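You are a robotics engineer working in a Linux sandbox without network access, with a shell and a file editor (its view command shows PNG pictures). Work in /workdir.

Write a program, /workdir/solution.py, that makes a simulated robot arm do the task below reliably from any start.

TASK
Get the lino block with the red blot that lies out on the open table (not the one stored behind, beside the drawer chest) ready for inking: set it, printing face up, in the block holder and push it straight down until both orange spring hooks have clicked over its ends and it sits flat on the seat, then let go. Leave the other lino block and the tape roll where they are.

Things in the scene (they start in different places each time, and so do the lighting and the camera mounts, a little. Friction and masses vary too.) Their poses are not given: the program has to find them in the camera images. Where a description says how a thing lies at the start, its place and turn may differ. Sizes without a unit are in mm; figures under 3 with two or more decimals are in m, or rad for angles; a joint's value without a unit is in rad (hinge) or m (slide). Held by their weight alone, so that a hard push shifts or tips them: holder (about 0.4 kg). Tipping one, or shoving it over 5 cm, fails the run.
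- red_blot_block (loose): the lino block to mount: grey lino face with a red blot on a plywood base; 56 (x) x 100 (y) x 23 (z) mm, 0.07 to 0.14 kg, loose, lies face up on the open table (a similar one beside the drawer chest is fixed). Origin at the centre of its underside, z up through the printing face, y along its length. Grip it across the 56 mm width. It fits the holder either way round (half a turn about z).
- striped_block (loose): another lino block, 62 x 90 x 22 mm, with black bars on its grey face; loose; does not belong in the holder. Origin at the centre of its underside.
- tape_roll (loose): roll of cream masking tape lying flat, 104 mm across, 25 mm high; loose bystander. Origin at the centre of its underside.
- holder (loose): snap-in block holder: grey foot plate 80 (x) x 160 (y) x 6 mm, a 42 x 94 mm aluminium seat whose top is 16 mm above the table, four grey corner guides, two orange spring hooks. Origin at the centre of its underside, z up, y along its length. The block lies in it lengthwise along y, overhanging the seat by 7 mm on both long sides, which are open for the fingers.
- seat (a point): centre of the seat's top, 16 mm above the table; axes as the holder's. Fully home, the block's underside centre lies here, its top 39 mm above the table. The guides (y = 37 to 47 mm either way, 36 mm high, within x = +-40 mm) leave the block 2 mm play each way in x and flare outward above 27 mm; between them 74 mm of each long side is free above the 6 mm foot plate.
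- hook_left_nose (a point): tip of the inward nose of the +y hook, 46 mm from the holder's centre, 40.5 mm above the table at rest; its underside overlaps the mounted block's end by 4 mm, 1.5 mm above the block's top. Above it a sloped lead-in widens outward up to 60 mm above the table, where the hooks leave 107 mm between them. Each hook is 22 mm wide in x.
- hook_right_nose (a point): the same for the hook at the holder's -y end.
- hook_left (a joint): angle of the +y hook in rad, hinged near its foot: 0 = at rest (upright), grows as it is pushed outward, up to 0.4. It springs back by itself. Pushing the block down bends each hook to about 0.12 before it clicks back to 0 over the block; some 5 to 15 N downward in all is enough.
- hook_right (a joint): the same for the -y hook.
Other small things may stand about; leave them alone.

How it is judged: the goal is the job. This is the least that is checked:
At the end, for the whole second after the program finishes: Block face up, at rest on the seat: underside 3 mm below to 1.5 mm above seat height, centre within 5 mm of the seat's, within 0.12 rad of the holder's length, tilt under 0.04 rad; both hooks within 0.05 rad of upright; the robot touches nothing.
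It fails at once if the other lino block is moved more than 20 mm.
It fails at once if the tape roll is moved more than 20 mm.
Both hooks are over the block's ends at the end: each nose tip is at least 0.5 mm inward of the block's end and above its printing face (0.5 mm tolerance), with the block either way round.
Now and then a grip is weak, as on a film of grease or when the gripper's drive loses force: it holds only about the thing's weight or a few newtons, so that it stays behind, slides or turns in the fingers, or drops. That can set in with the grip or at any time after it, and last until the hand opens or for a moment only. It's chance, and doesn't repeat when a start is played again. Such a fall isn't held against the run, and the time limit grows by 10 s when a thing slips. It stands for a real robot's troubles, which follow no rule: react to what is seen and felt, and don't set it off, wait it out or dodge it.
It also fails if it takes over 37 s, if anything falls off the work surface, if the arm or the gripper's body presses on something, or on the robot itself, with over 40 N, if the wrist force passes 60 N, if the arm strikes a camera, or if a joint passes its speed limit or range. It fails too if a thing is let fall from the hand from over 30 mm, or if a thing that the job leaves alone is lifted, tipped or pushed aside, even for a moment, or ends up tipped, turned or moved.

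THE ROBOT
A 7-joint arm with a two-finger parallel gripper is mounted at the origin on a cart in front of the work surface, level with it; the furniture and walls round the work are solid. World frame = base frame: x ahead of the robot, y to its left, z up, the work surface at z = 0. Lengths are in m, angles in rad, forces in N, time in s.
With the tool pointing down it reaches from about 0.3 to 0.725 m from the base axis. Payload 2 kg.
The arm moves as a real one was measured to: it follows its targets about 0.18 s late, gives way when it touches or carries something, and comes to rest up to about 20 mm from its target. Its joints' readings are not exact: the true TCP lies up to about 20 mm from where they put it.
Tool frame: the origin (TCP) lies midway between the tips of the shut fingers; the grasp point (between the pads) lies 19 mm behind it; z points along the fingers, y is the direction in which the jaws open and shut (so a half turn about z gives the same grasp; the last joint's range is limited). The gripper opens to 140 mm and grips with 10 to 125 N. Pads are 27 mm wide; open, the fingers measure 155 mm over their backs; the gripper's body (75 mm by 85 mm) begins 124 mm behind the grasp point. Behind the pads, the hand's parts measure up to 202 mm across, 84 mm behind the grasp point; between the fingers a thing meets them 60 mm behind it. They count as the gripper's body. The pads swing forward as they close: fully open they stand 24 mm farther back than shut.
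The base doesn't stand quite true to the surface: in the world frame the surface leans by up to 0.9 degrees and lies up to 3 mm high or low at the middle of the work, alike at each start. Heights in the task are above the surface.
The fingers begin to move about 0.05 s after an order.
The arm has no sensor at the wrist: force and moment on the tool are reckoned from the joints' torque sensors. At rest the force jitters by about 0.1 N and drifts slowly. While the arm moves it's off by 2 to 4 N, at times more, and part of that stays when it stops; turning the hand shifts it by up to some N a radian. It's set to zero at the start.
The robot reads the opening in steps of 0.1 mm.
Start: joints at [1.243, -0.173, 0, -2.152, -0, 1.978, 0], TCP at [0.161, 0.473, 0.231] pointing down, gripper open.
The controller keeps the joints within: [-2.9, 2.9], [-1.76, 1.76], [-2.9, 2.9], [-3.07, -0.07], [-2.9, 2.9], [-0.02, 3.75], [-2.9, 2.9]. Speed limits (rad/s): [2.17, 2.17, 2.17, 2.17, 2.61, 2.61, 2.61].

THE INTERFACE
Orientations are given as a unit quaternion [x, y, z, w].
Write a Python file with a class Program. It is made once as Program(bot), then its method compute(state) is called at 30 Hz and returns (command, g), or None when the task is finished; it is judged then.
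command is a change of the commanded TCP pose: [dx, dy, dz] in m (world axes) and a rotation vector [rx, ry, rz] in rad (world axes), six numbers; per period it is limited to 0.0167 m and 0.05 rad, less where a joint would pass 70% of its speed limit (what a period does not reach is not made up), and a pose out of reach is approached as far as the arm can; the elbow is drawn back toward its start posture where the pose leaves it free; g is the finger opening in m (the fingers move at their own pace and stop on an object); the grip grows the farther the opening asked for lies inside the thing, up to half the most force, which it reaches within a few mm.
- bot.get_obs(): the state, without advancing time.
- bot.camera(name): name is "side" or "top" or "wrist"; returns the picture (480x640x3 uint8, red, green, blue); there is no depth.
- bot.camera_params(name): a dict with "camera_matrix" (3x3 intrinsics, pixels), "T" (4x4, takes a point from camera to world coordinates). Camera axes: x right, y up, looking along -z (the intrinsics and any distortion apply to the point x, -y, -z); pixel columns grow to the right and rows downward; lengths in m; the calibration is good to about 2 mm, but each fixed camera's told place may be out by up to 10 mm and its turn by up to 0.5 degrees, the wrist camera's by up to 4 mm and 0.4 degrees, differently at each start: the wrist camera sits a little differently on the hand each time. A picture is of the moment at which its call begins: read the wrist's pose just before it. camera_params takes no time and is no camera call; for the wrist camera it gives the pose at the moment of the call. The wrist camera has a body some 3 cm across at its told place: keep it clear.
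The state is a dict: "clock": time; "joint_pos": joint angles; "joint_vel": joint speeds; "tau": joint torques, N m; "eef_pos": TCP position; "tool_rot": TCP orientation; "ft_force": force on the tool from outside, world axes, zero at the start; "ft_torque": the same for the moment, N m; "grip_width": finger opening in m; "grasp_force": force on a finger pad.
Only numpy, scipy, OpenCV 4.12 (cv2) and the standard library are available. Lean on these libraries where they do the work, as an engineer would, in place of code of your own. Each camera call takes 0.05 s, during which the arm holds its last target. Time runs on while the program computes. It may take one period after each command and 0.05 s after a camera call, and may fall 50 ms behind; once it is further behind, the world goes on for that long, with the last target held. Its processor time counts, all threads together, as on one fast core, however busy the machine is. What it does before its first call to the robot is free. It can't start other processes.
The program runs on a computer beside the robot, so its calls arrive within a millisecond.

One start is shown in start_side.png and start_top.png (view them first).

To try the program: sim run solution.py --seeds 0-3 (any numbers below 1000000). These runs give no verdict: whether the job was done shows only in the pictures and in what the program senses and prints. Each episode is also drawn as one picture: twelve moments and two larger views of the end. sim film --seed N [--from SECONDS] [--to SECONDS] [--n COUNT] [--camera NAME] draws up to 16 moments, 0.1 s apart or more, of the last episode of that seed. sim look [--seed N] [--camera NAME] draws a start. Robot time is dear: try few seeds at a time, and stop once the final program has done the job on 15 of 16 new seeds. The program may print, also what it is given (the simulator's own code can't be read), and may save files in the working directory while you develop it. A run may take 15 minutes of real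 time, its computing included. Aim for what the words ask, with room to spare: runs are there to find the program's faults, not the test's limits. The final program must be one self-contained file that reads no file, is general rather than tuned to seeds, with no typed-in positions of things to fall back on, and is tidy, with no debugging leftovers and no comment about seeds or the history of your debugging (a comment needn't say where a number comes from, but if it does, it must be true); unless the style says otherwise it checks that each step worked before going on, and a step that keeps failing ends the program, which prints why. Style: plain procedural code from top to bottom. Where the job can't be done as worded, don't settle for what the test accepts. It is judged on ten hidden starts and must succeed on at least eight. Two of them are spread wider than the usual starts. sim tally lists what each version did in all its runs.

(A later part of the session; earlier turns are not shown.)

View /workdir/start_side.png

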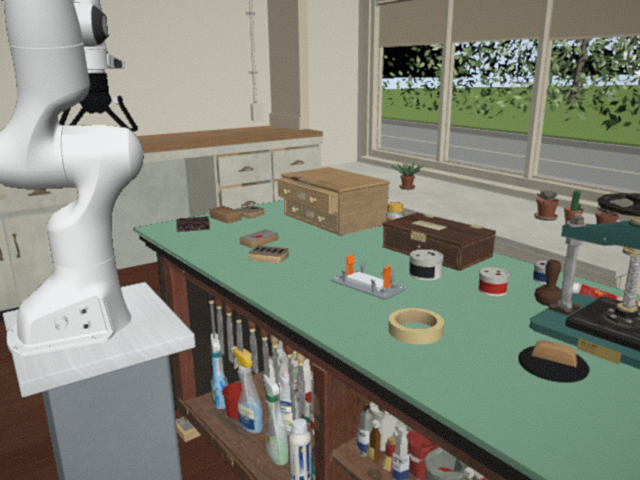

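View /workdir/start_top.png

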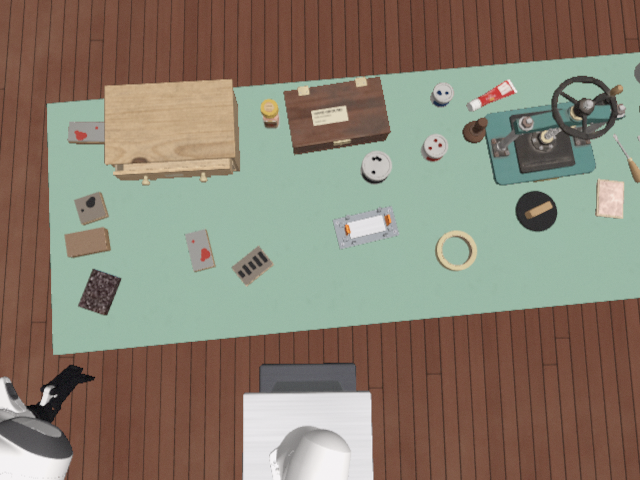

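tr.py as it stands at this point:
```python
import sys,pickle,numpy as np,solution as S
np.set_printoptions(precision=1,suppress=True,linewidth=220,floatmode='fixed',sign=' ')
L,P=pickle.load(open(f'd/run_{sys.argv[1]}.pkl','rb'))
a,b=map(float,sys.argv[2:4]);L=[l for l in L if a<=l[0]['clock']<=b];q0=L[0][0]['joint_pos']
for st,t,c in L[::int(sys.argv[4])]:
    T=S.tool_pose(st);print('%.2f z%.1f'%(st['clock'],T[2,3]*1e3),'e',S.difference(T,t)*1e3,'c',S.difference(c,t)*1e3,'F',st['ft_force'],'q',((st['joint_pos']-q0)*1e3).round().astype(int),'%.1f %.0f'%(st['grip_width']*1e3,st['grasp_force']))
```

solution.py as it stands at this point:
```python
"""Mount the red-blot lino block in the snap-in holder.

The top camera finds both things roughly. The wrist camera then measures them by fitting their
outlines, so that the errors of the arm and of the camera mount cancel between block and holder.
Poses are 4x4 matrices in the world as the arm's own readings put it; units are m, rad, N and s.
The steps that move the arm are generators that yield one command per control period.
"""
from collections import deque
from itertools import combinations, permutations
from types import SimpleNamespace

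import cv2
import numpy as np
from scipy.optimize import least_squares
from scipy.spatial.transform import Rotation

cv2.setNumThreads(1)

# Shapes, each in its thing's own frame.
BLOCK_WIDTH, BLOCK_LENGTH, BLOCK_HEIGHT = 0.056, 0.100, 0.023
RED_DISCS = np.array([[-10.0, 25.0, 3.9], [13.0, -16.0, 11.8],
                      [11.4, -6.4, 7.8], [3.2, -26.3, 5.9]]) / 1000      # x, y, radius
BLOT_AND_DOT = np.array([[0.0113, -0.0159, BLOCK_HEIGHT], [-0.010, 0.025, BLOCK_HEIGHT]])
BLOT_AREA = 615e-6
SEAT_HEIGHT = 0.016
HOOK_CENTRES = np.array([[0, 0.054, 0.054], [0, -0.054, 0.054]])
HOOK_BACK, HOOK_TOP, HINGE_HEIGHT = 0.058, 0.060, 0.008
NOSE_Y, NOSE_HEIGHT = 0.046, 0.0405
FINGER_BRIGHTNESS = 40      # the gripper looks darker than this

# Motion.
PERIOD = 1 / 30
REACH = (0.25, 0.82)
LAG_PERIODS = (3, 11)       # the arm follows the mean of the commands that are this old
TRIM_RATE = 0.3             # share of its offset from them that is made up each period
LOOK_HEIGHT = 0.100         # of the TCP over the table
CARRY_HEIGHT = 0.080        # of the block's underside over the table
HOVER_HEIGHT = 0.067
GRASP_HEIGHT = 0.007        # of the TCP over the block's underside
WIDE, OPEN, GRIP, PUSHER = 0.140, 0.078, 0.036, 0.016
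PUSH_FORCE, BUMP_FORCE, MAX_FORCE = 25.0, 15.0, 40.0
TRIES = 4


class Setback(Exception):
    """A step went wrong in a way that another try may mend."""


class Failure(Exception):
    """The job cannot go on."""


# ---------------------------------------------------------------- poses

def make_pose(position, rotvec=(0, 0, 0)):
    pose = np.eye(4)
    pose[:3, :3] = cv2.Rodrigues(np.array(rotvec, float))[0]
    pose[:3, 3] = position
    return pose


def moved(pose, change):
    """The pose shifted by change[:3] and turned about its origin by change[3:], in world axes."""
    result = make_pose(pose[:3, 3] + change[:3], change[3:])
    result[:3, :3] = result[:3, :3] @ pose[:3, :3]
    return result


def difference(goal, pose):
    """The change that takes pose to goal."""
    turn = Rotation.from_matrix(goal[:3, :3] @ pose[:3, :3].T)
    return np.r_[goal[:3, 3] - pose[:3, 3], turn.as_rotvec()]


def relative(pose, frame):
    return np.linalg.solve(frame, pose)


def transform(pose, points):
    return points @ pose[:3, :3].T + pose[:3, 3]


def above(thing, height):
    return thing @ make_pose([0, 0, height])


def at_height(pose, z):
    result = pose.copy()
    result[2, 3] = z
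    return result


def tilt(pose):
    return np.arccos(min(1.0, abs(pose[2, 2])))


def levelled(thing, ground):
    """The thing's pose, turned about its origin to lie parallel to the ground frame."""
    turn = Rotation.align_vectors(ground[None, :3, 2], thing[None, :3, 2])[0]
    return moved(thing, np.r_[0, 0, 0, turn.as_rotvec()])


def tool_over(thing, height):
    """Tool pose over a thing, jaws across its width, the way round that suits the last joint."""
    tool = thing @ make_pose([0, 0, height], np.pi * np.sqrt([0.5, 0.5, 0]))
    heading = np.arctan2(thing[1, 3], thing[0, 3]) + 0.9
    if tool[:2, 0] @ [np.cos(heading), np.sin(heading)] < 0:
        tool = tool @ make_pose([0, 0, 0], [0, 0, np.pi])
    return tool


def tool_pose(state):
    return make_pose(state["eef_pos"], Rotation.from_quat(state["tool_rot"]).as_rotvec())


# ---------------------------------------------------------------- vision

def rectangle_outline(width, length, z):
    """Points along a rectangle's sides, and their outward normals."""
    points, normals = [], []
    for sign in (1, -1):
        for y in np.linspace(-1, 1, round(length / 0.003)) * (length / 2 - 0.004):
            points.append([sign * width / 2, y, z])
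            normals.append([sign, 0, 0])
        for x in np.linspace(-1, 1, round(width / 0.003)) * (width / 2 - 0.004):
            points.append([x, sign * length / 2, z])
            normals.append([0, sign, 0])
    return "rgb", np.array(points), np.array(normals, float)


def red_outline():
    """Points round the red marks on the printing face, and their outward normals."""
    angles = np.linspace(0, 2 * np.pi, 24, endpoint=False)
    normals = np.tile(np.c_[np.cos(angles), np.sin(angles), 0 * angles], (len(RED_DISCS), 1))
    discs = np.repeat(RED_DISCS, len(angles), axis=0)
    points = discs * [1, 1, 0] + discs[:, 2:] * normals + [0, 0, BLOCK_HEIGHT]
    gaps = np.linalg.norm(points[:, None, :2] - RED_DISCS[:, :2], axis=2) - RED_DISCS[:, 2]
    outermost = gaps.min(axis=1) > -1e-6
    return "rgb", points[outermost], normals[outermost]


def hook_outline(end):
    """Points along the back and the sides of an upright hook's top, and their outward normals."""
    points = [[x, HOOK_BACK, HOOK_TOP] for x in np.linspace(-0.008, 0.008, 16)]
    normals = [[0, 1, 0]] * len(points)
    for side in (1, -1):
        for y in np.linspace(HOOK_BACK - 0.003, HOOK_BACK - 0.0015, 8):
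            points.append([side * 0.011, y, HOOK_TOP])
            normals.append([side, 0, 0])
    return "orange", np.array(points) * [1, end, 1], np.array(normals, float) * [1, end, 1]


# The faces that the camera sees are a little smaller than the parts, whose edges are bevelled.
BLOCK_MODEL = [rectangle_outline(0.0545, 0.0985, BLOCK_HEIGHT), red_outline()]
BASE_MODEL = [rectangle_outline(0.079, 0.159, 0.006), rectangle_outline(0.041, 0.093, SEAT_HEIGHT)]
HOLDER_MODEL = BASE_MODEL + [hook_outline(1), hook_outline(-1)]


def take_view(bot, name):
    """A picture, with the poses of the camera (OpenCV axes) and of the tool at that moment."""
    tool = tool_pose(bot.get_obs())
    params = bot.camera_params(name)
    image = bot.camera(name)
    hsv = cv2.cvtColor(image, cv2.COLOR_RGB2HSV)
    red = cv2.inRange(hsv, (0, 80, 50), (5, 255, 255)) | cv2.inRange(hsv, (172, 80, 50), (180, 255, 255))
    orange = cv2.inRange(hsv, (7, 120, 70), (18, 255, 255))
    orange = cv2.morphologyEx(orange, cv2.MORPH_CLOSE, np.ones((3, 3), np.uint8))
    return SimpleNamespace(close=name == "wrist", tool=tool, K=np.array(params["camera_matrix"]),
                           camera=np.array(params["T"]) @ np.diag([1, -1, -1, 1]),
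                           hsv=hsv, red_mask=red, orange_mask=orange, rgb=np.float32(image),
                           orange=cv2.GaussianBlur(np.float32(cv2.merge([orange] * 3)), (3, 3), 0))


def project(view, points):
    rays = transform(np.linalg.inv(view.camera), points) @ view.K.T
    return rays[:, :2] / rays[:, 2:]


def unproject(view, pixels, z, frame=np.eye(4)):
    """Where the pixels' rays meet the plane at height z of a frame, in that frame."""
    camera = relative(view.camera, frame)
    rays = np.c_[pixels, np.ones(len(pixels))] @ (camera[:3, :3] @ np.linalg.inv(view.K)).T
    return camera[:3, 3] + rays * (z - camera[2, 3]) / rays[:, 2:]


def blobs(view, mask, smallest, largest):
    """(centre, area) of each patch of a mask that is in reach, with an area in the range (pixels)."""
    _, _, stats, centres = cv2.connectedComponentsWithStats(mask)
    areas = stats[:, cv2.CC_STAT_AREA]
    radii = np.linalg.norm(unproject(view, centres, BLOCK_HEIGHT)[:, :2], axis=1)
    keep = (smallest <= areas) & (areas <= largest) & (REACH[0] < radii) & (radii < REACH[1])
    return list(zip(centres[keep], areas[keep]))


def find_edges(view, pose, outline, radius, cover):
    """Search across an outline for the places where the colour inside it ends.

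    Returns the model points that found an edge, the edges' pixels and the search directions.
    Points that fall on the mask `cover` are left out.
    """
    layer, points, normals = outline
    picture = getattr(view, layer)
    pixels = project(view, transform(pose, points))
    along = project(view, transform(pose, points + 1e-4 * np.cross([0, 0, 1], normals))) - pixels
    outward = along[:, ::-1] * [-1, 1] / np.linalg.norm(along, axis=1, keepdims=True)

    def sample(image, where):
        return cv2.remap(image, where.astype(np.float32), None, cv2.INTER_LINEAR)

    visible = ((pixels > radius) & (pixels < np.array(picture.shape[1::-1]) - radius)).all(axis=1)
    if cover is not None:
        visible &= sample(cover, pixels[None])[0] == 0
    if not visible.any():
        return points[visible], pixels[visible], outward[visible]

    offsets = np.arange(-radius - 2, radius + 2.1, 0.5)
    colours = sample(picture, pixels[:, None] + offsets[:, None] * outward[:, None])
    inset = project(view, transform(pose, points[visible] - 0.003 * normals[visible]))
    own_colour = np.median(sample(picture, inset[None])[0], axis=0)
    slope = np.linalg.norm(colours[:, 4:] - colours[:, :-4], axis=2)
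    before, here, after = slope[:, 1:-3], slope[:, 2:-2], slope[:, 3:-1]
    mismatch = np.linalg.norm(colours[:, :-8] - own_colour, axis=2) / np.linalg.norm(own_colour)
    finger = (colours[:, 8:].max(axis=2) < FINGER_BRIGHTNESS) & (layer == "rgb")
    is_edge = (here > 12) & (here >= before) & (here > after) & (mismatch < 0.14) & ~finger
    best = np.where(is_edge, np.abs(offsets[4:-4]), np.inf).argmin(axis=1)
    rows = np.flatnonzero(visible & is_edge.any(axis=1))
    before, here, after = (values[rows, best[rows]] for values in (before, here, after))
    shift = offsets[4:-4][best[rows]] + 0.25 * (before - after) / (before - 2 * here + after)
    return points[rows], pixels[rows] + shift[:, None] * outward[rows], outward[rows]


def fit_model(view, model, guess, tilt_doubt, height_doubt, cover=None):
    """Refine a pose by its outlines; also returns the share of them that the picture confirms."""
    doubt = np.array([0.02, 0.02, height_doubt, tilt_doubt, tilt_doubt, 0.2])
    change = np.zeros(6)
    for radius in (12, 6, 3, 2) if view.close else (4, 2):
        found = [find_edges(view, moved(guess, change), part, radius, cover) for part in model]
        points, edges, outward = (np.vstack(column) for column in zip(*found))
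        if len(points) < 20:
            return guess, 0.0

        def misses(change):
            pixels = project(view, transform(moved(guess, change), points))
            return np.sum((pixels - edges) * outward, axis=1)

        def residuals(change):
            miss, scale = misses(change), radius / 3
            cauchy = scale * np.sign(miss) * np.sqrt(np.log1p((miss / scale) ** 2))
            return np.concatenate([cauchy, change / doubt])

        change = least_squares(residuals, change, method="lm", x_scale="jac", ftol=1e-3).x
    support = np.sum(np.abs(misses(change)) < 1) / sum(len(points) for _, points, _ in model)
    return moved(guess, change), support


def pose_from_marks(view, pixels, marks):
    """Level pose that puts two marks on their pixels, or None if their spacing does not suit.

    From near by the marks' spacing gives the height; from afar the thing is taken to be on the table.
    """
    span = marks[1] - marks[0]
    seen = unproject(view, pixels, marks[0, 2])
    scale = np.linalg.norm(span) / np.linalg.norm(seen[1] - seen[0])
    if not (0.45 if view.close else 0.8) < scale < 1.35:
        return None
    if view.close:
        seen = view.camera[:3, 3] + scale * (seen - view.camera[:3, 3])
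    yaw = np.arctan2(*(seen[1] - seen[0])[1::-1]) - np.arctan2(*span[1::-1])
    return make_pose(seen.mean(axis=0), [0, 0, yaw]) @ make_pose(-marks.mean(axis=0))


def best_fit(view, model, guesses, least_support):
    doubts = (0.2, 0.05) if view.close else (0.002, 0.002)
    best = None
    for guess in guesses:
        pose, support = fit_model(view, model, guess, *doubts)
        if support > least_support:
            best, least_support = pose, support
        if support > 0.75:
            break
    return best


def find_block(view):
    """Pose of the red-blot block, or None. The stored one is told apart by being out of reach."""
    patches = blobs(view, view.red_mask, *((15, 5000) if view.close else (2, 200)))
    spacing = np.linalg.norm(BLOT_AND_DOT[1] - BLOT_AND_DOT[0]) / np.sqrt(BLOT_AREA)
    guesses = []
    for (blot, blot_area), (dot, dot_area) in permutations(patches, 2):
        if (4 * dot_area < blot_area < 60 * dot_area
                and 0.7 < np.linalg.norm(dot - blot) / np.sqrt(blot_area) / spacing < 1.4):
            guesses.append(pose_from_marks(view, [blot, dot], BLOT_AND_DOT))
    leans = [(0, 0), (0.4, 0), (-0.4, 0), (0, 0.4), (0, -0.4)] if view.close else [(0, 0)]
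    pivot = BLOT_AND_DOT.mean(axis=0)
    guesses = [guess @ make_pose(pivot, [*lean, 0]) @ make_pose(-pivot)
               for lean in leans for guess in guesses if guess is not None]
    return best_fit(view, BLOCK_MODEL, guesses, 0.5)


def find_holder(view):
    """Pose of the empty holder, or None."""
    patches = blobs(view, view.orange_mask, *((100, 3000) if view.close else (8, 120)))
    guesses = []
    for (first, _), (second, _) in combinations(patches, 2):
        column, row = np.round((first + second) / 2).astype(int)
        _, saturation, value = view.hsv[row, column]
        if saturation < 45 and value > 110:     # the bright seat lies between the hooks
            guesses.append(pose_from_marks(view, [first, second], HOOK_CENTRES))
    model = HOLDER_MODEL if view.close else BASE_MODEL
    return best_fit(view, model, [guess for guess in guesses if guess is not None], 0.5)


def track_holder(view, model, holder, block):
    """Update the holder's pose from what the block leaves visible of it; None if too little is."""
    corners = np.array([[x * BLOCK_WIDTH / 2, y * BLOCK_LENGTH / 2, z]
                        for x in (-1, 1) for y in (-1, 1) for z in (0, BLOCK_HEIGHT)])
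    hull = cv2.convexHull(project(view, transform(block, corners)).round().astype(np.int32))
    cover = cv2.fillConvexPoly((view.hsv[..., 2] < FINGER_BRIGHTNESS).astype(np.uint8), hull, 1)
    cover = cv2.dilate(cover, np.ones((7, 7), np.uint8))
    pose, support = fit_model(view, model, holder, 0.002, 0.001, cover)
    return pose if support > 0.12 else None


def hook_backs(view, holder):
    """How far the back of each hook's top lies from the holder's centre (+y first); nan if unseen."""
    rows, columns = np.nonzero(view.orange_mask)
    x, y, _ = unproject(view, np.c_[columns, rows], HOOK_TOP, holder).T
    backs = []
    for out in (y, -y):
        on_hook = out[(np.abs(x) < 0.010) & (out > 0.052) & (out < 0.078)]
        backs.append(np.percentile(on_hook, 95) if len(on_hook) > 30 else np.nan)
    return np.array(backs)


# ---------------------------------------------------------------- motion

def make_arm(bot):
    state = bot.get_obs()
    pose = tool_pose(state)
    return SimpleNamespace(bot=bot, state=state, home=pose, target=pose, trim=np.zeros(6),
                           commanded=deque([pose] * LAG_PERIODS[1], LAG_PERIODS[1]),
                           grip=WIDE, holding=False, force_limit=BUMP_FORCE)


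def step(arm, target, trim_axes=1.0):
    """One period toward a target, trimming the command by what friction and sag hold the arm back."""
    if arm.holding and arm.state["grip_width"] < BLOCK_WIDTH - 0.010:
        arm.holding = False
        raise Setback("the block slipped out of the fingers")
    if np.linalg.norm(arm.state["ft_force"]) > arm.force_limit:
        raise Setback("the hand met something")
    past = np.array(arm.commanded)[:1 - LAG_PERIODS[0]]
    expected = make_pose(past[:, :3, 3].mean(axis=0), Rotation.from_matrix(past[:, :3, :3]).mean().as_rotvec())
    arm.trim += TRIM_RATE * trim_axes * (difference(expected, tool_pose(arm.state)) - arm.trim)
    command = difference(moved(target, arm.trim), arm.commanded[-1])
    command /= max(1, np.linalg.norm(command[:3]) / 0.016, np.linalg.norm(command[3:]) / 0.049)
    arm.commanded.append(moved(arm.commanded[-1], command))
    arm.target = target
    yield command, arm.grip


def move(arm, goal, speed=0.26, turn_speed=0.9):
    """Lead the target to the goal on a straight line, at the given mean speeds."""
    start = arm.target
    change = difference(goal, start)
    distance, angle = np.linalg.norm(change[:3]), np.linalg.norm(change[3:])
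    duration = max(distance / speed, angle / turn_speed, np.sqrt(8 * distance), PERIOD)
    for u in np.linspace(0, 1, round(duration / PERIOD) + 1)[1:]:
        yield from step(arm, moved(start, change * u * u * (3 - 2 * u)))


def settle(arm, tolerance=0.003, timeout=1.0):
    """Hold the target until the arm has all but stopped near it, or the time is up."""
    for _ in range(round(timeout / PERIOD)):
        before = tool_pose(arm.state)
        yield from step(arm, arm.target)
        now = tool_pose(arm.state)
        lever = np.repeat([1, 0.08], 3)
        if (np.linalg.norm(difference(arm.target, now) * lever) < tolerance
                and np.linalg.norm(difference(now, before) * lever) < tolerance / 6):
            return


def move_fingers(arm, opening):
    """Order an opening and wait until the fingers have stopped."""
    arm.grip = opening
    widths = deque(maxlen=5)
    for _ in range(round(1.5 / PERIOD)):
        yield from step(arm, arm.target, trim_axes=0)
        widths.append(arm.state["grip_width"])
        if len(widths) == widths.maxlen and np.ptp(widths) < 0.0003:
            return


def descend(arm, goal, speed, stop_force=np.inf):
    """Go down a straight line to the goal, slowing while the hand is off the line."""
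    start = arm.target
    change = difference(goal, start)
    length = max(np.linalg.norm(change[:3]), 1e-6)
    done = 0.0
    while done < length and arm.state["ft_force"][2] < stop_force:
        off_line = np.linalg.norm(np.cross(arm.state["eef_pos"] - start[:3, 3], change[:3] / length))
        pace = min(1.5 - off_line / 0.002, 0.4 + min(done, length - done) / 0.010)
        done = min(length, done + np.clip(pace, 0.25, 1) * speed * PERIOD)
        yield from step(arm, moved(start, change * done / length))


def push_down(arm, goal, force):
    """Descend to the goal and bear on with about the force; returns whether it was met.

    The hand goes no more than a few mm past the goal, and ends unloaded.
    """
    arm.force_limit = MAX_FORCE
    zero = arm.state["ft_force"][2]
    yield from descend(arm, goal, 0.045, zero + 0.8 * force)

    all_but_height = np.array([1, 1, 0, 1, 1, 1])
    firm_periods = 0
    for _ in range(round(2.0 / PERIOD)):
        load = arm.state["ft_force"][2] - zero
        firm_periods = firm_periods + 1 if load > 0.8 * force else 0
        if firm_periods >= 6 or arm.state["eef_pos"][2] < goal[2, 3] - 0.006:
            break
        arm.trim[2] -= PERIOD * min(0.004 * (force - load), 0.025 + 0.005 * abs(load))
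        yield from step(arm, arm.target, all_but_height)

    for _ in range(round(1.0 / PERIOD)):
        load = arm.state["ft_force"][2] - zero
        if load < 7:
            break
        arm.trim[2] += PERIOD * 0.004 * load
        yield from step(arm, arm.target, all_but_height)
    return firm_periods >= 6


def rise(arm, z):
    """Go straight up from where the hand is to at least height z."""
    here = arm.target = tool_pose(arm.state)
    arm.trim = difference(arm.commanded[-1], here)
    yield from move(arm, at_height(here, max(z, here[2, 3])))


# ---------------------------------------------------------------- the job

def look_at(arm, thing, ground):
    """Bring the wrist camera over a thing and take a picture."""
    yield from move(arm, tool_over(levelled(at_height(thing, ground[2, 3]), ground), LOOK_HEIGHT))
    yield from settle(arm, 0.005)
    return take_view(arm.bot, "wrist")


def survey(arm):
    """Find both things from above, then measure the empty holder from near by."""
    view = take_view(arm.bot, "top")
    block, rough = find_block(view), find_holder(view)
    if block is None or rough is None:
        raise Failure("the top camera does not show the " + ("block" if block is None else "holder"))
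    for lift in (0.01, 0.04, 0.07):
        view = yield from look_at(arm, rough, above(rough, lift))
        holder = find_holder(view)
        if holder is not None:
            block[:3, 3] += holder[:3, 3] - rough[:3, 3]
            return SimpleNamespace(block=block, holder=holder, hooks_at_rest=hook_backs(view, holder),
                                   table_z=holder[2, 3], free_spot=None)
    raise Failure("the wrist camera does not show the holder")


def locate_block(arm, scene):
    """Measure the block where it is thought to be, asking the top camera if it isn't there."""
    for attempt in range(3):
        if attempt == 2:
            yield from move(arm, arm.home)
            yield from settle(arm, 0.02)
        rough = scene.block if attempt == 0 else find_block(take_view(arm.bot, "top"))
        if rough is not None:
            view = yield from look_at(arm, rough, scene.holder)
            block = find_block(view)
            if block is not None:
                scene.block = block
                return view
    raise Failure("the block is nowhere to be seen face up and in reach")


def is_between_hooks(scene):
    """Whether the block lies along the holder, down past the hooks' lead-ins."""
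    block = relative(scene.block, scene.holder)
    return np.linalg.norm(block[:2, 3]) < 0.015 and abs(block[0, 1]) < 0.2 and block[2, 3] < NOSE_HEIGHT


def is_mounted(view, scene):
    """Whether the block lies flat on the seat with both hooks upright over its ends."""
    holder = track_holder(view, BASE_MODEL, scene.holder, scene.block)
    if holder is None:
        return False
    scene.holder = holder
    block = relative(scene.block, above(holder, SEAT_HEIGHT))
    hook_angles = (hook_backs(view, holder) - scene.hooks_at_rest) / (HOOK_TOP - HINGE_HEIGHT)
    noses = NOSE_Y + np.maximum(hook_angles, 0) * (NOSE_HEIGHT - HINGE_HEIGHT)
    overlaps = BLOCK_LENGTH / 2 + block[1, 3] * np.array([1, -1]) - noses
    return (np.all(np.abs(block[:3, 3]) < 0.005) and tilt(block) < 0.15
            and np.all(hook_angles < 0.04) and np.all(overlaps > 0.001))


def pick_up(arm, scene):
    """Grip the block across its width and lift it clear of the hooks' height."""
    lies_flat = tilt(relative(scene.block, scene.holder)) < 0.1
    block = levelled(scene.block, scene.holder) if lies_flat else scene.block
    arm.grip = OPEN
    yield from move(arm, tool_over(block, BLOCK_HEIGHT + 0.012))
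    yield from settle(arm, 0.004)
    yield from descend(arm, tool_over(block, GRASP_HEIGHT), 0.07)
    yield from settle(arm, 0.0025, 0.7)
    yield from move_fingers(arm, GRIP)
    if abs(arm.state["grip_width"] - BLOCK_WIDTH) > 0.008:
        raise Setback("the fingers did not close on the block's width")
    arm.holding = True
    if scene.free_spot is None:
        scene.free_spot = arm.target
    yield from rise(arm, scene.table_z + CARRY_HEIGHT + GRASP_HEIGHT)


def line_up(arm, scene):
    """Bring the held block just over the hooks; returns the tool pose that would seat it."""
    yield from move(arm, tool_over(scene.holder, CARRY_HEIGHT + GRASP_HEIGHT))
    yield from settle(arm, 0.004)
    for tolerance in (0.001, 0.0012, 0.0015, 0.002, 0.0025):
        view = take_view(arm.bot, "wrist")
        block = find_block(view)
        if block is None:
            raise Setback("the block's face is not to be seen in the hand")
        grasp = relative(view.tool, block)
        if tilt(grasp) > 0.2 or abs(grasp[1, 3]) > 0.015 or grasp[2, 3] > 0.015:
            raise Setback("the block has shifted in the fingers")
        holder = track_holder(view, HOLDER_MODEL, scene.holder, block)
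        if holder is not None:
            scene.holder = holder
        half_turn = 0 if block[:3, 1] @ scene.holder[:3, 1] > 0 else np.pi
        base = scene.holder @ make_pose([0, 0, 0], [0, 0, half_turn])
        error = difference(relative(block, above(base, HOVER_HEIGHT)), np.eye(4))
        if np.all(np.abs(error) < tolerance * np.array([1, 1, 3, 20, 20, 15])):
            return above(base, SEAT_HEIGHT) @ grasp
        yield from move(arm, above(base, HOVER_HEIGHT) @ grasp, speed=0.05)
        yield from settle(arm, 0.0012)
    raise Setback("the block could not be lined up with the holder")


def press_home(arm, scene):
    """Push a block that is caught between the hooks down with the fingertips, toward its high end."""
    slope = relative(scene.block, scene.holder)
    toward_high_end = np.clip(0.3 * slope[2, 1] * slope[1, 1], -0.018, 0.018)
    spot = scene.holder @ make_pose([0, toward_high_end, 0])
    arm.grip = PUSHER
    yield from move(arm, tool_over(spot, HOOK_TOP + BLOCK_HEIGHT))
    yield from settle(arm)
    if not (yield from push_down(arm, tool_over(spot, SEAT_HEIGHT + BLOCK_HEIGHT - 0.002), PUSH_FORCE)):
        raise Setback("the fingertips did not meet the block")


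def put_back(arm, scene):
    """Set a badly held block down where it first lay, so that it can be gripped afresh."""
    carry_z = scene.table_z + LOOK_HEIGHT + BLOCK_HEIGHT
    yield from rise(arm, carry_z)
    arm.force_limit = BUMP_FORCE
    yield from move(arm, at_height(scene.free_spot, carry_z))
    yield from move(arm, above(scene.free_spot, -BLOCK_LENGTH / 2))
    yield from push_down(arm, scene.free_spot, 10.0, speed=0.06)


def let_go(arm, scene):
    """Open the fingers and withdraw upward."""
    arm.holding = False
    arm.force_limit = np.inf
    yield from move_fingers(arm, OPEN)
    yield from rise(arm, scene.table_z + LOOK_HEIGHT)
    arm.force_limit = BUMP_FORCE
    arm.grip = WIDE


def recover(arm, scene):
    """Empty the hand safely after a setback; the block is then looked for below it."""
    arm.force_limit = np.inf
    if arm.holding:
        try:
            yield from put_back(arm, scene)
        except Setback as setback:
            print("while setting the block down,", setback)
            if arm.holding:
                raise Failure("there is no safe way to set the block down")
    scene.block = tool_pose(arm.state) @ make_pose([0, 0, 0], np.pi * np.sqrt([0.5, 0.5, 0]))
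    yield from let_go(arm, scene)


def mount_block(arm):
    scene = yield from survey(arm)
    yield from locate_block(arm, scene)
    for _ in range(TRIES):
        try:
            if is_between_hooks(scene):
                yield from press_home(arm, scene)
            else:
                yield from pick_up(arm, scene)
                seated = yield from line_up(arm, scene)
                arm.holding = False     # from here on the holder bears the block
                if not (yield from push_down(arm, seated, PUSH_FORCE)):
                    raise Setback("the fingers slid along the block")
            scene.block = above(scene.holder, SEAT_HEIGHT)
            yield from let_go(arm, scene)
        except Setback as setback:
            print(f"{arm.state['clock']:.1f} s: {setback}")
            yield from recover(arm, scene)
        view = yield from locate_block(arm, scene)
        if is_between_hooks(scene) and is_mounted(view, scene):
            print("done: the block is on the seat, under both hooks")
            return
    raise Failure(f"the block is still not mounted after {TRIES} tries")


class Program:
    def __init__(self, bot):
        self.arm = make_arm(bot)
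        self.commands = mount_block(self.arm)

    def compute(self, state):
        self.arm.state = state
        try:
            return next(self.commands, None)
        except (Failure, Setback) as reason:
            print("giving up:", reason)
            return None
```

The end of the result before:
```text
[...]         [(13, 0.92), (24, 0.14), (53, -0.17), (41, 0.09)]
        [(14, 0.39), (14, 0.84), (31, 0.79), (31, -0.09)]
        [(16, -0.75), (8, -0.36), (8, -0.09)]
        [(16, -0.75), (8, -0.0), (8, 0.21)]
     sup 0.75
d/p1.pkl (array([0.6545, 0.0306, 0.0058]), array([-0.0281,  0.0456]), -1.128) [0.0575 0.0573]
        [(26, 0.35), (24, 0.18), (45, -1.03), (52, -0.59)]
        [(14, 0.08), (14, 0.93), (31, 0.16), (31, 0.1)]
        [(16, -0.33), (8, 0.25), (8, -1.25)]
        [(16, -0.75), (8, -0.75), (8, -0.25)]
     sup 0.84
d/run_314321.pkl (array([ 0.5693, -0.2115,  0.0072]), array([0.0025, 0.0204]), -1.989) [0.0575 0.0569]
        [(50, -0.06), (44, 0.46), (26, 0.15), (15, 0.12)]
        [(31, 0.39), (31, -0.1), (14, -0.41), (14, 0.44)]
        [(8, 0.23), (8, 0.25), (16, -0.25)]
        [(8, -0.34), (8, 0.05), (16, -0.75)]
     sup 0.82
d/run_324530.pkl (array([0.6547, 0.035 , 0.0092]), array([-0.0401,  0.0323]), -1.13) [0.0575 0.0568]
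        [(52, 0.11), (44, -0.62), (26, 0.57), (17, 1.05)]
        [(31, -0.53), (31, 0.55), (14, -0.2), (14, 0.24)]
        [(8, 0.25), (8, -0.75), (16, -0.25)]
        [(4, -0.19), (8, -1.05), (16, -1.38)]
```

```bash
cd /workdir; sed -i 's/HINGE_HEIGHT = 0.058,/HINGE_HEIGHT = 0.0574,/' solution.py; cat solution.py tail.py > dev.py; sim run dev.py --seeds 2-3;  sim run dev.py --seeds 8
```

```text
seed 2: ran (26.45 s)
  peaks (forces smoothed over 0.04 s; joint_speed as a share of its limit): {'wrist_N': 8.59, 'joint_speed': 0.47}
  printed:
    0.00 find_block [471.  343.5  -0.6] n[0. 0.] yaw0.479 tool in block [-258.1 -215.4  229.6] n[ 0.003 -0.003] yaw0.764
    0.00 find_holder [ 574.8 -199.9   -0.6] n[-0. -0.] yaw1.161 
       3.12 3.28 settle None err [  2.1  -0.5  -3.8 -13.3   4.7  -0.4] F [ 1.1 -1.9  0.1] w 0.1399 0
    3.28 find_holder [ 569.3 -211.5    8.2] n[0.002 0.013] yaw-1.992 
    3.28 hook_backs [0.0573 0.0573] 
       5.43 6.07 settle None err [ 4.   0.8 -2.6 -0.5  3.1 -1.1] F [-0.7 -1.2  0.9] w 0.1399 0
    6.07 find_block [478.2 338.1   3.3] n[0.005 0.024] yaw0.471 tool in block [  1.7 -11.  102.1] n[-0.009  0.005] yaw0.007
       6.88 7.88 settle None err [ 4.7  2.5 -0.2  2.1 -7.8  0.5] F [-1.8 -0.4 -0.8] w 0.0780 0
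       9.12 9.35 settle None err [-1.5 -1.7 -1.  -2.6  0.2 -0.3] F [-0.2 -2.2 -0.4] w 0.0780 0
    9.5 s: the hand met something
       9.52 9.85 move_fingers None err [ 0.2  0.1  0.8  1.4 -3.6 -2. ] F [-1.6 -2.6  0.3] w 0.0780 0
       10.82 11.18 settle None err [-2.4 -1.8 -0.6 -1.9 -0.6 -7. ] F [ 0.4 -1.9  0.1] w 0.1399 0
    11.18 find_block [480.  338.1   4.2] n[0.014 0.028] yaw0.460 tool in block [  0.8  -7.8 103.3] n[-0.006  0.018] yaw0.002
       11.97 12.63 settle None err [2.7 2.7 0.7 2.7 0.2 1.2] F [-0.2 -2.3 -1. ] w 0.0780 0
       13.40 14.00 settle None err [ 0.4  0.7  1.5  5.5 -5.3  1.2] F [-0.1 -1.6 -1.6] w 0.0780 0
    14.2 s: the hand met something
       14.17 14.50 move_fingers None err [ 1.7  1.5 -0.2  4.6 -4.6  1.3] F [ 0.5 -0.9 -0.9] w 0.0780 0
       15.47 15.87 settle None err [-3.2 -3.4 -1.6 -3.9 -0.   0.6] F [-1.1  0.6  0.7] w 0.1399 0
    15.87 find_block [482.5 339.6   3. ] n[0.003 0.029] yaw0.459 tool in block [  2.5  -6.5 103.5] n[-0.01   0.007] yaw0.003
       16.65 17.28 settle None err [ 2.9  2.2  0.8  0.3 -0.3  1. ] F [-0.7 -1.7 -1.8] w 0.0780 0
       18.08 18.65 settle None err [ 0.6  0.6  1.4  4.9 -5.2  0.5] F [-0.8 -0.6  0.3] w 0.0780 0
    18.8 s: the hand met something
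       18.82 19.15 move_fingers None err [ 1.8  1.4 -0.2  4.6 -4.1 -0.1] F [-1.   0.3 -0.2] w 0.0780 0
       20.15 20.48 settle None err [-2.5 -3.6 -0.4 -0.7 -1.3 -2.1] F [-0.1 -1.4 -0.8] w 0.1399 0
    20.48 find_block [484.7 340.6   3.2] n[0.012 0.018] yaw0.455 tool in block [  1.6  -5.8 104.5] n[0.002 0.012] yaw0.002
       21.27 21.90 settle None err [2.6 2.5 0.7 1.2 0.7 1.9] F [ 0.3 -2.5 -0.6] w 0.0780 0
       22.70 23.27 settle None err [ 0.6  0.6  1.4  5.4 -4.7  1.2] F [-1.4 -1.5  1.2] w 0.0780 0
    23.4 s: the hand met something
       23.43 23.77 move_fingers None err [ 1.8  1.4 -0.2  4.9 -3.9  0.9] F [-2.  -2.1  1.2] w 0.0780 0
       24.77 25.10 settle None err [-2.6 -3.6 -0.4 -0.1 -0.8 -1.1] F [ 0.  -1.3 -0.3] w 0.1399 0
    25.10 find_block [486.9 341.9   2.8] n[0.014 0.012] yaw0.453 tool in block [  1.1  -5.9 104.9] n[0.007 0.011] yaw0.002
    giving up: the block is still not mounted after 4 tries
    d/run_314321.pkl
seed 3: stopped at 23.27 s: the program stopped with an error, or used up its computing time (23.27 s)
  peaks (forces smoothed over 0.04 s; joint_speed as a share of its limit): {'wrist_N': 7.76, 'joint_speed': 0.63}
  printed:
    Traceback (most recent call last):
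      File "/workdir/dev.py", line 602, in mount_block
        seated = yield from line_up(arm, scene)
                 ^^^^^^^^^^^^^^^^^^^^^^^^^^^^^^
      File "/workdir/dev.py", line 544, in line_up
        raise Setback("the block could not be lined up with the holder")
    program.Setback: the block could not be lined up with the holder
    
    During handling of the above exception, another exception occurred:
    
    Traceback (most recent call last):
      File "/workdir/dev.py", line 658, in compute
        r=P0.compute(s,st);LOG.append((st,s.arm.target,s.arm.commanded[-1]))
      File "/workdir/dev.py", line 626, in compute
        return next(self.commands, None)
      File "/workdir/dev.py", line 610, in mount_block
        yield from recover(arm, scene)
      File "/workdir/dev.py", line 584, in recover
        yield from put_back(arm, scene)
      File "/workdir/dev.py", line 566, in put_back
        yield from push_down(arm, scene.free_spot, 10.0, speed=0.06)
      File "/workdir/dev.py", line 649, in g
        t=now();r=yield from f(arm,*a,**k);e=difference(tool_pose(arm.state),arm.target)
                             ~^^^^^^^^^^^^
    TypeError: push_down() got an unexpected keyword argument 'speed'
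    0.00 find_block [411.5 419.7  -0.5] n[0. 0.] yaw-2.909 tool in block [109.8 231.5 229.5] n[-0.003  0.002] yaw-2.131
    0.00 find_holder [ 381.2 -257.1   -0.4] n[ 0. -0.] yaw-1.480 
       3.02 3.25 settle None err [  2.5   0.2  -0.3 -15.8  15.6   1.4] F [ 0.3 -1.8 -1.9] w 0.1399 0
    3.25 find_holder [ 384.3 -257.9    6.7] n[-0.004  0.008] yaw-1.497 
    3.25 hook_backs [0.0571 0.0574] 
       5.90 6.10 settle None err [ 1.1  0.1 -2.   2.4  7.3  7.2] F [ 0.1  0.3 -2. ] w 0.1399 0
    6.10 find_block [426.2 427.1   5.5] n[0.   0.02] yaw-2.914 tool in block [-6.6 12.8 99. ] n[ 0.015 -0.   ] yaw-3.129
       6.88 7.88 settle None err [ 5.1  1.7  0.3 -3.3 -9.2  0.3] F [-0.3 -2.2 -2.4] w 0.0780 0
       8.98 9.58 settle None err [ 0.2  0.5  1.1  4.  -3.8 -0.1] F [-0.9 -1.2 -1.9] w 0.0780 0
       9.58 9.92 move_fingers None err [ 1.9  2.3  1.3  5.8 -5.2  0.1] F [-2.4 -2.   6.4] w 0.0513 66
       13.35 13.78 settle None err [ 1.4 -0.2 -3.3 -7.4 14.6  1.7] F [-0.8  0.2 -2.9] w 0.0513 65
    13.78 find_block [ 385.9 -259.8   80.3] n[-0.043 -0.009] yaw-1.492 tool in block [-0.1 -2.4 10.1] n[0.056 0.02 ] yaw3.138
    13.78 track_holder [ 384.  -257.9    6.6] n[-0.005  0.009] yaw-1.495 block in holder [-2.1  2.7 73.7] n[0.04  0.015] yaw1.574
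       14.13 15.13 settle None err [ 0.9 -1.4 -0.4 -4.7 -1.7  1.6] F [-2.5 -1.1 -4. ] w 0.0513 65
    15.13 find_block [ 385.3 -259.1   74.3] n[-0.028  0.018] yaw-1.492 tool in block [ 0.3 -2.8  9. ] n[0.077 0.014] yaw3.137
    15.13 track_holder [ 384.1 -257.8    7. ] n[-0.006  0.01 ] yaw-1.495 block in holder [-1.4  2.1 67.2] n[ 0.021 -0.009] yaw1.573
       15.28 15.88 settle None err [ 0.1 -0.7 -0.8 -2.6  1.6 -2.4] F [ 0.7 -1.7 -2.5] w 0.0513 65
    15.88 find_block [ 384.8 -257.8   73.7] n[-0.039  0.01 ] yaw-1.498 tool in block [ 0.9 -2.9  8.6] n[0.112 0.014] yaw3.138
    15.88 track_holder [ 384.1 -258.1    6.9] n[-0.007  0.011] yaw-1.494 block in holder [-1.   0.6 66.8] n[ 0.033 -0.001] yaw1.567
       16.00 17.00 settle None err [ 1.2  0.6 -1.3  4.3 -0.3 -1.4] F [-1.9 -0.7 -2.7] w 0.0513 65
    17.00 find_block [ 383.4 -256.8   72.1] n[0.054 0.019] yaw-1.498 tool in block [-0.  -2.8  9.2] n[0.05  0.007] yaw3.141
    17.00 track_holder [ 384.1 -258.4    7. ] n[-0.007  0.013] yaw-1.494 block in holder [ 0.1 -0.8 65.1] n[-0.062 -0.001] yaw1.568
       17.15 18.15 settle None err [-0.7  0.9  0.8 -0.  -1.  -0.1] F [ 0.3 -0.5 -2.2] w 0.0513 65
    18.15 find_block [ 383.1 -256.4   74.4] n[-0.022  0.004] yaw-1.491 tool in block [ 0.1 -2.6  9.6] n[0.063 0.015] yaw3.137
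    18.15 track_holder [ 383.9 -260.     6.8] n[-0.008  0.014] yaw-1.504 block in holder [ 0.1 -2.6 67.7] n[0.014 0.01 ] yaw1.583
       18.30 19.30 settle None err [-1.   1.9 -0.4  0.8 -6.   0.4] F [ 0.2 -0.9 -1.8] w 0.0513 65
    19.3 s: the block could not be lined up with the holder
seed 2 drawn, picture: /workdir/pics/film_7_2.png
seed 3 drawn, picture: /workdir/pics/film_7_3.png
2 run
seed 8: ran (24.98 s)
  peaks (forces smoothed over 0.04 s; joint_speed as a share of its limit): {'wrist_N': 10.15, 'joint_speed': 0.59}
  printed:
    0.00 find_block [466.3 110.1  -0.9] n[0. 0.] yaw-3.071 tool in block [383.7 279.  229.9] n[-0.004  0.002] yaw-1.969
    0.00 find_holder [480.4 -40.2   2.3] n[-0.  0.] yaw-1.285 
       2.42 2.75 settle None err [  1.8  -1.2  -3.8 -18.9  10.9  -0.6] F [ 1.1 -0.7  0.4] w 0.1399 0
    2.75 find_holder [489.  -41.8   5.6] n[0.005 0.014] yaw-1.296 
    2.75 hook_backs [0.0572 0.057 ] 
       4.80 5.00 settle None err [ 2.6 -1.7 -1.3  1.  -7.4 12.8] F [-1.2  5.   0.5] w 0.1399 0
    5.00 find_block [478.3 108.2   6.4] n[0.004 0.021] yaw-3.080 tool in block [-2.   0.6 97.8] n[ 0.007 -0.007] yaw-3.120
       5.78 6.22 settle None err [ 1.6  0.2 -3.6 -2.3  4.9 -1.3] F [-0.4  1.8 -0.3] w 0.0780 0
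       6.95 7.65 settle None err [ 0.   0.2 -0.1  1.4 -5.4 -2.1] F [-0.8  4.7  0.6] w 0.0780 0
    7.8 s: the hand met something
       7.82 8.15 move_fingers None err [ 2.7  1.   1.1  3.1 -8.5 -2.7] F [-1.1  3.2  0.8] w 0.0780 0
       9.12 9.75 settle None err [-3.9  0.2 -2.   4.7  3.1  1.7] F [-1.2  5.2 -1.4] w 0.1399 0
    9.75 find_block [480.3 106.7   6.5] n[0.005 0.014] yaw-3.100 tool in block [ 2.7  3.9 97.1] n[0.005 0.003] yaw-3.122
       10.50 10.97 settle None err [ 2.5  0.  -2.9 -4.1  4.7  1.3] F [-0.3  3.4  0.2] w 0.0780 0
       11.80 12.50 settle None err [ 1.6 -0.1  0.9 -0.2 -8.6  1. ] F [-0.9  3.2  0.3] w 0.0780 0
    12.7 s: the hand met something
       12.67 13.00 move_fingers None err [ 2.4 -0.   0.2 -0.3 -7.4  0.5] F [ 0.5  4.1 -0.9] w 0.0780 0
       13.97 14.40 settle None err [-4.5 -1.5 -1.1 -1.8  0.6 -0.7] F [ 1.2  3.9 -1. ] w 0.1399 0
    14.40 find_block [482.4 104.5   6.8] n[0.005 0.023] yaw-3.111 tool in block [ 0.2  4.4 97.7] n[0.007 0.001] yaw-3.130
       15.15 15.75 settle None err [ 3.8  0.7 -0.7 -0.   1.3  0.5] F [-0.7  4.4 -1.2] w 0.0780 0
       16.52 17.12 settle None err [ 1.5  0.5  1.   2.2 -7.8 -0.4] F [-0.5  4.9 -0.5] w 0.0780 0
    17.3 s: the hand met something
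       17.28 17.62 move_fingers None err [ 2.3  0.5  0.3  2.  -6.6 -1.3] F [-0.5  5.  -0.9] w 0.0780 0
       18.58 19.02 settle None err [-4.6 -0.9 -1.1  0.7  1.3  0.7] F [-0.9  4.4 -0.5] w 0.1399 0
    19.02 find_block [484.5 103.    6.7] n[0.006 0.013] yaw-3.129 tool in block [ 1.6  4.6 97.8] n[-0.001  0.001] yaw-3.124
       19.77 20.37 settle None err [ 3.7  1.1 -0.7  0.4  1.3 -0.7] F [-1.6  3.5 -0.6] w 0.0780 0
       21.17 21.73 settle None err [ 1.4  0.6  1.   2.7 -7.5 -0.8] F [-1.6  3.7 -0.9] w 0.0780 0
    21.9 s: the hand met something
       21.90 22.23 move_fingers None err [ 2.3  0.7  0.3  2.2 -6.4 -0.9] F [-2.7  2.6  0.9] w 0.0780 0
       23.20 23.63 settle None err [-4.5 -1.3 -1.1  0.2  1.3  0.2] F [-1.1  3.3 -1. ] w 0.1399 0
    23.63 find_block [486.6 101.6   6.8] n[0.006 0.014] yaw3.141 tool in block [ 0.9  4.6 97.7] n[-0.  0.] yaw-3.129
    giving up: the block is still not mounted after 4 tries
    d/run_302044.pkl
seed 8 drawn, picture: /workdir/pics/film_8_8.png
1 run
```

```bash
cd /workdir; python3 tr.py 314321 6.0 9.3 3;python3 tr.py 314321 9.3 9.8 1; sim film --seed 3 --from 13.5 --to 19.3 --n 6 --camera wrist
```

```text
6.00 z105.6 e [ 4.7 -0.1 -2.6 -0.4  2.9 -1.6] c [ -1.5  -3.9   6.7 -23.1   6.1 -14.5] F [-0.8 -1.5  1.2] q [ 0  0  0  0  0  0  0] 139.9 0
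6.15 z105.7 e [ 2.8  1.8 -1.0 -0.6  3.2 -0.2] c [ -2.2  -4.8   7.5 -22.9   5.0 -14.6] F [-0.2 -0.9  0.7] q [ 5  0  0  0  0 -1  3] 139.9 0
6.25 z106.2 e [ 0.9  2.2  6.4 -0.5  2.9  1.3] c [ -2.8  -6.0   8.0 -22.7   4.1 -14.9] F [ 0.6 -1.2  0.3] q [ 7 -1  0  0  0 -1  5] 121.9 0
6.35 z106.3 e [-1.2  1.5 17.6 -0.5  2.7  2.5] c [ -3.4  -6.9   7.6 -22.6   3.4 -15.0] F [ 0.9 -1.7  0.1] q [ 7 -1  0  0  0 -1  5] 96.9 0
6.45 z105.2 e [-4.2 -0.9 29.6 -2.4  4.5  2.8] c [ -3.3  -6.9   5.5 -21.7   1.8 -14.7] F [-0.2 -1.1  1.2] q [ 7 -1 -1 -3  0 -1  6] 78.2 0
6.55 z100.1 e [-8.9 -5.3 38.1 -8.8 11.4  2.3] c [ -1.5  -5.2   1.9 -17.7  -3.1 -14.1] F [-1.0 -2.0  1.4] q [ 8  3 -4 -9 -2  0  7] 78.0 0
6.65 z89.6 e [-10.9  -7.6  39.5 -10.6  12.7   1.6] c [  1.0  -2.8  -1.6 -13.5  -8.1 -13.2] F [-1.1 -0.5  1.8] q [  9  18  -7 -18  -3  21   8] 78.0 0
6.75 z74.1 e [-9.5 -6.9 32.5 -7.9  8.7  1.2] c [  2.3  -1.4  -3.4 -11.7  -9.7 -12.6] F [ 1.1 -1.1  0.6] q [ 11  45 -10 -25  -6  61  11] 78.0 0
6.85 z56.5 e [-6.9 -5.1 18.2 -5.8  6.6  0.8] c [  3.2  -0.6  -2.8 -10.6 -11.0 -12.4] F [ 0.6 -0.9  0.5] q [ 13  80 -13 -26  -8 100  13] 78.0 0
6.95 z40.8 e [-5.6 -3.9  2.4 -5.8  7.9  0.5] c [  4.7   0.4  -0.0  -8.6 -14.0 -12.4] F [-0.7 -0.2 -0.4] q [ 15 112 -16 -26  -9 130  14] 78.0 0
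7.05 z31.4 e [-5.6 -3.7 -6.9 -6.9 10.3  0.6] c [  6.6   1.7   3.7  -6.0 -18.0 -12.6] F [-1.1 -1.7 -0.4] q [ 17 130 -18 -26  -9 146  14] 78.0 0
7.15 z30.4 e [-4.6 -3.1 -7.9 -6.5  9.2  0.7] c [  8.1   2.7   6.2  -3.9 -21.0 -12.8] F [-1.8 -2.0  0.3] q [ 19 134 -20 -23  -9 149  14] 78.0 0
7.25 z33.6 e [-0.9 -0.3 -4.7 -2.2  2.4  1.0] c [  7.7   2.3   6.8  -4.0 -20.4 -13.2] F [-3.2 -1.5  0.4] q [ 21 134 -21 -15  -9 149  14] 78.0 0
7.35 z36.8 e [ 2.7  2.2 -1.5  1.9 -4.1  1.1] c [  5.9   1.0   6.7  -5.6 -17.5 -13.6] F [-2.1 -0.0 -0.3] q [ 22 134 -23  -8  -9 149  14] 78.0 0
7.45 z38.1 e [ 4.2  3.1 -0.2  3.4 -6.9  1.0] c [  4.3  -0.2   6.5  -7.0 -14.8 -13.9] F [-1.3  0.0 -0.3] q [ 24 134 -24  -5  -9 149  14] 78.0 0
7.55 z38.1 e [ 4.4  2.9 -0.2  3.0 -7.2  0.8] c [  3.0  -0.9   6.7  -7.6 -12.8 -14.2] F [-2.0 -0.4 -0.5] q [ 25 134 -25  -5  -9 149  14] 78.0 0
7.65 z38.1 e [ 4.5  2.7 -0.2  2.7 -7.4  0.6] c [  1.6  -1.7   6.8  -8.4 -10.4 -14.3] F [-1.9 -0.3 -0.6] q [ 26 134 -27  -5  -9 149  14] 78.0 0
7.75 z38.1 e [ 4.6  2.5 -0.2  2.4 -7.6  0.5] c [  0.0  -2.6   6.8  -9.2  -7.8 -14.5] F [-1.7 -0.4 -0.9] q [ 27 134 -28  -5  -9 149  14] 78.0 0
7.85 z38.1 e [ 4.7  2.5 -0.2  2.2 -7.7  0.5] c [ -1.5  -3.4   6.9  -9.8  -5.3 -14.7] F [-1.8 -0.3 -0.8] q [ 28 134 -29  -5  -9 149  14] 78.0 0
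7.95 z38.1 e [ 4.7  2.5  1.5  2.0 -7.9  0.6] c [ -2.9  -4.1   7.0 -10.4  -2.8 -14.9] F [-1.8 -0.4 -0.7] q [ 28 134 -29  -5  -9 149  14] 78.0 0
8.05 z38.0 e [ 4.6  2.4  3.2  1.7 -7.9  0.7] c [ -4.4  -4.9   6.9 -10.9  -0.2 -15.2] F [-1.5 -0.1 -0.5] q [ 29 134 -30  -5  -9 149  14] 78.0 0
8.15 z37.4 e [ 3.9  1.9  4.3  0.6 -6.8  0.7] c [ -5.6  -5.4   6.7 -10.9   1.8 -15.4] F [-1.6 -0.4 -0.0] q [ 30 134 -31  -6  -9 149  14] 78.0 0
8.25 z36.1 e [ 2.5  0.8  4.8 -1.4 -4.3  0.6] c [ -6.2  -5.4   6.4 -10.1   2.7 -15.6] F [-1.6 -0.0 -0.0] q [ 31 134 -32 -10  -9 149  14] 78.0 0
8.35 z34.5 e [ 0.8 -0.6  8.5 -3.8 -1.3  0.5] c [ -6.1  -5.0   6.1  -8.4   2.5 -15.7] F [-1.0 -0.5 -0.3] q [ 31 134 -32 -13  -9 149  14] 78.0 0
8.45 z32.9 e [-0.9 -1.9 11.7 -6.2  1.8  0.5] c [ -5.5  -4.1   5.5  -6.0   1.4 -15.9] F [ 0.9 -0.6 -0.2] q [ 31 134 -33 -17  -9 149  14] 78.0 0
8.55 z30.8 e [-3.3 -3.7 11.3 -9.4  5.9  0.4] c [ -4.1  -2.6   4.1  -2.5  -1.1 -16.0] F [-0.2 -1.6 -0.7] q [ 32 134 -34 -23  -9 149  14] 78.0 0
8.65 z28.4 e [ -5.3  -5.2  10.7 -11.7   9.0   0.4] c [ -1.9  -0.6   2.2   1.9  -4.9 -16.1] F [-0.2 -2.5  0.0] q [ 32 134 -34 -28  -9 151  14] 78.0 0
8.75 z25.9 e [ -5.0  -4.8   9.9 -10.1   6.9   0.5] c [ -0.3   1.0   0.2   4.8  -6.8 -16.3] F [-0.2 -2.5 -0.8] q [ 33 138 -35 -31  -9 160  14] 78.0 0
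8.85 z22.8 e [-3.5 -3.6  8.6 -7.0  3.2  0.7] c [  0.4   1.8  -1.0   6.3  -6.8 -16.5] F [ 0.2 -2.2  0.9] q [ 33 145 -35 -31  -9 172  14] 78.0 0
8.95 z18.9 e [-2.4 -2.6  6.4 -4.8  0.9  0.8] c [  0.9   2.4  -1.3   7.4  -6.6 -16.8] F [ 0.9 -1.5 -1.0] q [ 34 153 -35 -31  -9 184  14] 78.0 0
9.05 z14.9 e [-2.0 -2.3  4.2 -4.1  0.5  0.7] c [  1.6   3.2  -0.9   8.7  -6.9 -17.0] F [ 0.2 -1.6 -0.1] q [ 34 161 -36 -31  -9 192  14] 78.0 0
9.15 z11.8 e [-1.8 -2.1  1.5 -3.9  0.5  0.7] c [  2.2   3.9  -0.3  10.0  -7.2 -17.2] F [-0.1 -2.0 -0.3] q [ 34 167 -36 -31  -9 199  14] 78.0 0
9.25 z9.9 e [-1.6 -1.9 -0.5 -3.4  0.3  0.4] c [  2.6   4.5   0.3  10.9  -7.2 -17.3] F [-0.1 -2.2 -0.8] q [ 34 171 -36 -31  -9 203  14] 78.0 0
9.32 z9.4 e [-1.5 -1.8 -1.0 -2.9  0.2 -0.1] c [  2.9   4.8   0.6  11.4  -7.2 -17.2] F [-0.4 -2.4 -0.6] q [ 0  0  0  0  0  0  0] 78.0 0
9.35 z9.3 e [-1.5 -1.7 -1.0 -2.6  0.2 -0.3] c [  2.9   4.8   0.6  11.4  -7.2 -17.2] F [-0.2 -2.2 -0.4] q [ 0  0  0  0  0  0  0] 78.0 0
9.38 z9.3 e [-1.5 -1.6 -1.0 -2.3  0.2 -0.5] c [  2.9   4.8   0.6  11.4  -7.2 -17.2] F [-0.7 -2.1 -0.1] q [ 0  0  0  0  1  0  0] 78.0 0
9.42 z9.4 e [-1.4 -1.4 -1.0 -1.9  0.0 -0.8] c [  2.9   4.8   0.6  11.4  -7.2 -17.2] F [-0.6 -2.4 -0.4] q [ 0  0  0  0  1  1  0] 75.6 0
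9.45 z9.4 e [-1.4 -1.3 -0.9 -1.6 -0.0 -1.0] c [  2.9   4.8   0.6  11.4  -7.2 -17.2] F [-0.6 -2.5 -0.2] q [ 0  0  0  0  1  1  0] 68.0 0
9.48 z9.4 e [-1.4 -1.2 -0.9 -1.4 -0.1 -1.1] c [  2.9   4.8   0.6  11.4  -7.2 -17.2] F [-0.7 -2.5 -0.2] q [ 1  0  0  0  2  1  0] 59.8 0
9.52 z9.8 e [-1.1 -0.9 -0.6 -0.5 -0.7 -1.5] c [  2.9   4.8   0.6  11.4  -7.2 -17.2] F [-5.9 -8.1 12.9] q [ 1  0 -1  0  2  1  0] 52.4 48
9.55 z11.0 e [-0.1 -0.1  0.7  1.4 -3.1 -1.9] c [  2.9   4.8   0.6  11.4  -7.2 -17.2] F [-0.7 -2.1  0.4] q [ 1 -2 -1  1  3  2  0] 51.8 66
9.58 z11.4 e [ 0.3  0.2  1.0  1.9 -3.8 -1.9] c [  2.9   4.8   0.6  11.4  -7.2 -17.2] F [-0.9 -2.0 -0.4] q [ 2 -2 -1  2  3  2  0] 54.1 22
9.62 z11.3 e [ 0.2  0.2  0.9  1.8 -3.7 -1.9] c [  2.9   4.8   0.6  11.4  -7.2 -17.2] F [-2.0 -2.8  0.2] q [ 2 -2 -1  2  3  2  0] 61.7 0
9.65 z11.2 e [ 0.2  0.2  0.9  1.7 -3.7 -1.9] c [  2.9   4.8   0.6  11.4  -7.2 -17.2] F [-2.0 -3.0  0.4] q [ 2 -1 -1  2  3  2  0] 69.8 0
9.68 z11.1 e [ 0.2  0.1  0.8  1.6 -3.6 -1.9] c [  2.9   4.8   0.6  11.4  -7.2 -17.2] F [-1.6 -2.7  0.4] q [ 2 -1 -2  2  3  2  0] 76.7 0
9.72 z11.1 e [ 0.2  0.1  0.8  1.5 -3.6 -1.9] c [  2.9   4.8   0.6  11.4  -7.2 -17.2] F [-1.4 -2.6  0.5] q [ 2 -1 -2  2  3  2  0] 77.8 0
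9.75 z11.1 e [ 0.2  0.1  0.8  1.5 -3.6 -1.9] c [  2.9   4.8   0.6  11.4  -7.2 -17.2] F [-1.5 -2.6  0.5] q [ 2 -1 -2  2  3  2  0] 78.0 0
9.78 z11.1 e [ 0.2  0.1  0.8  1.5 -3.6 -1.9] c [  2.9   4.8   0.6  11.4  -7.2 -17.2] F [-1.6 -2.6  0.4] q [ 2 -1 -2  2  3  2  0] 78.0 0
picture: /workdir/pics/part_0_3.png
```

View /workdir/pics/part_0_3.png

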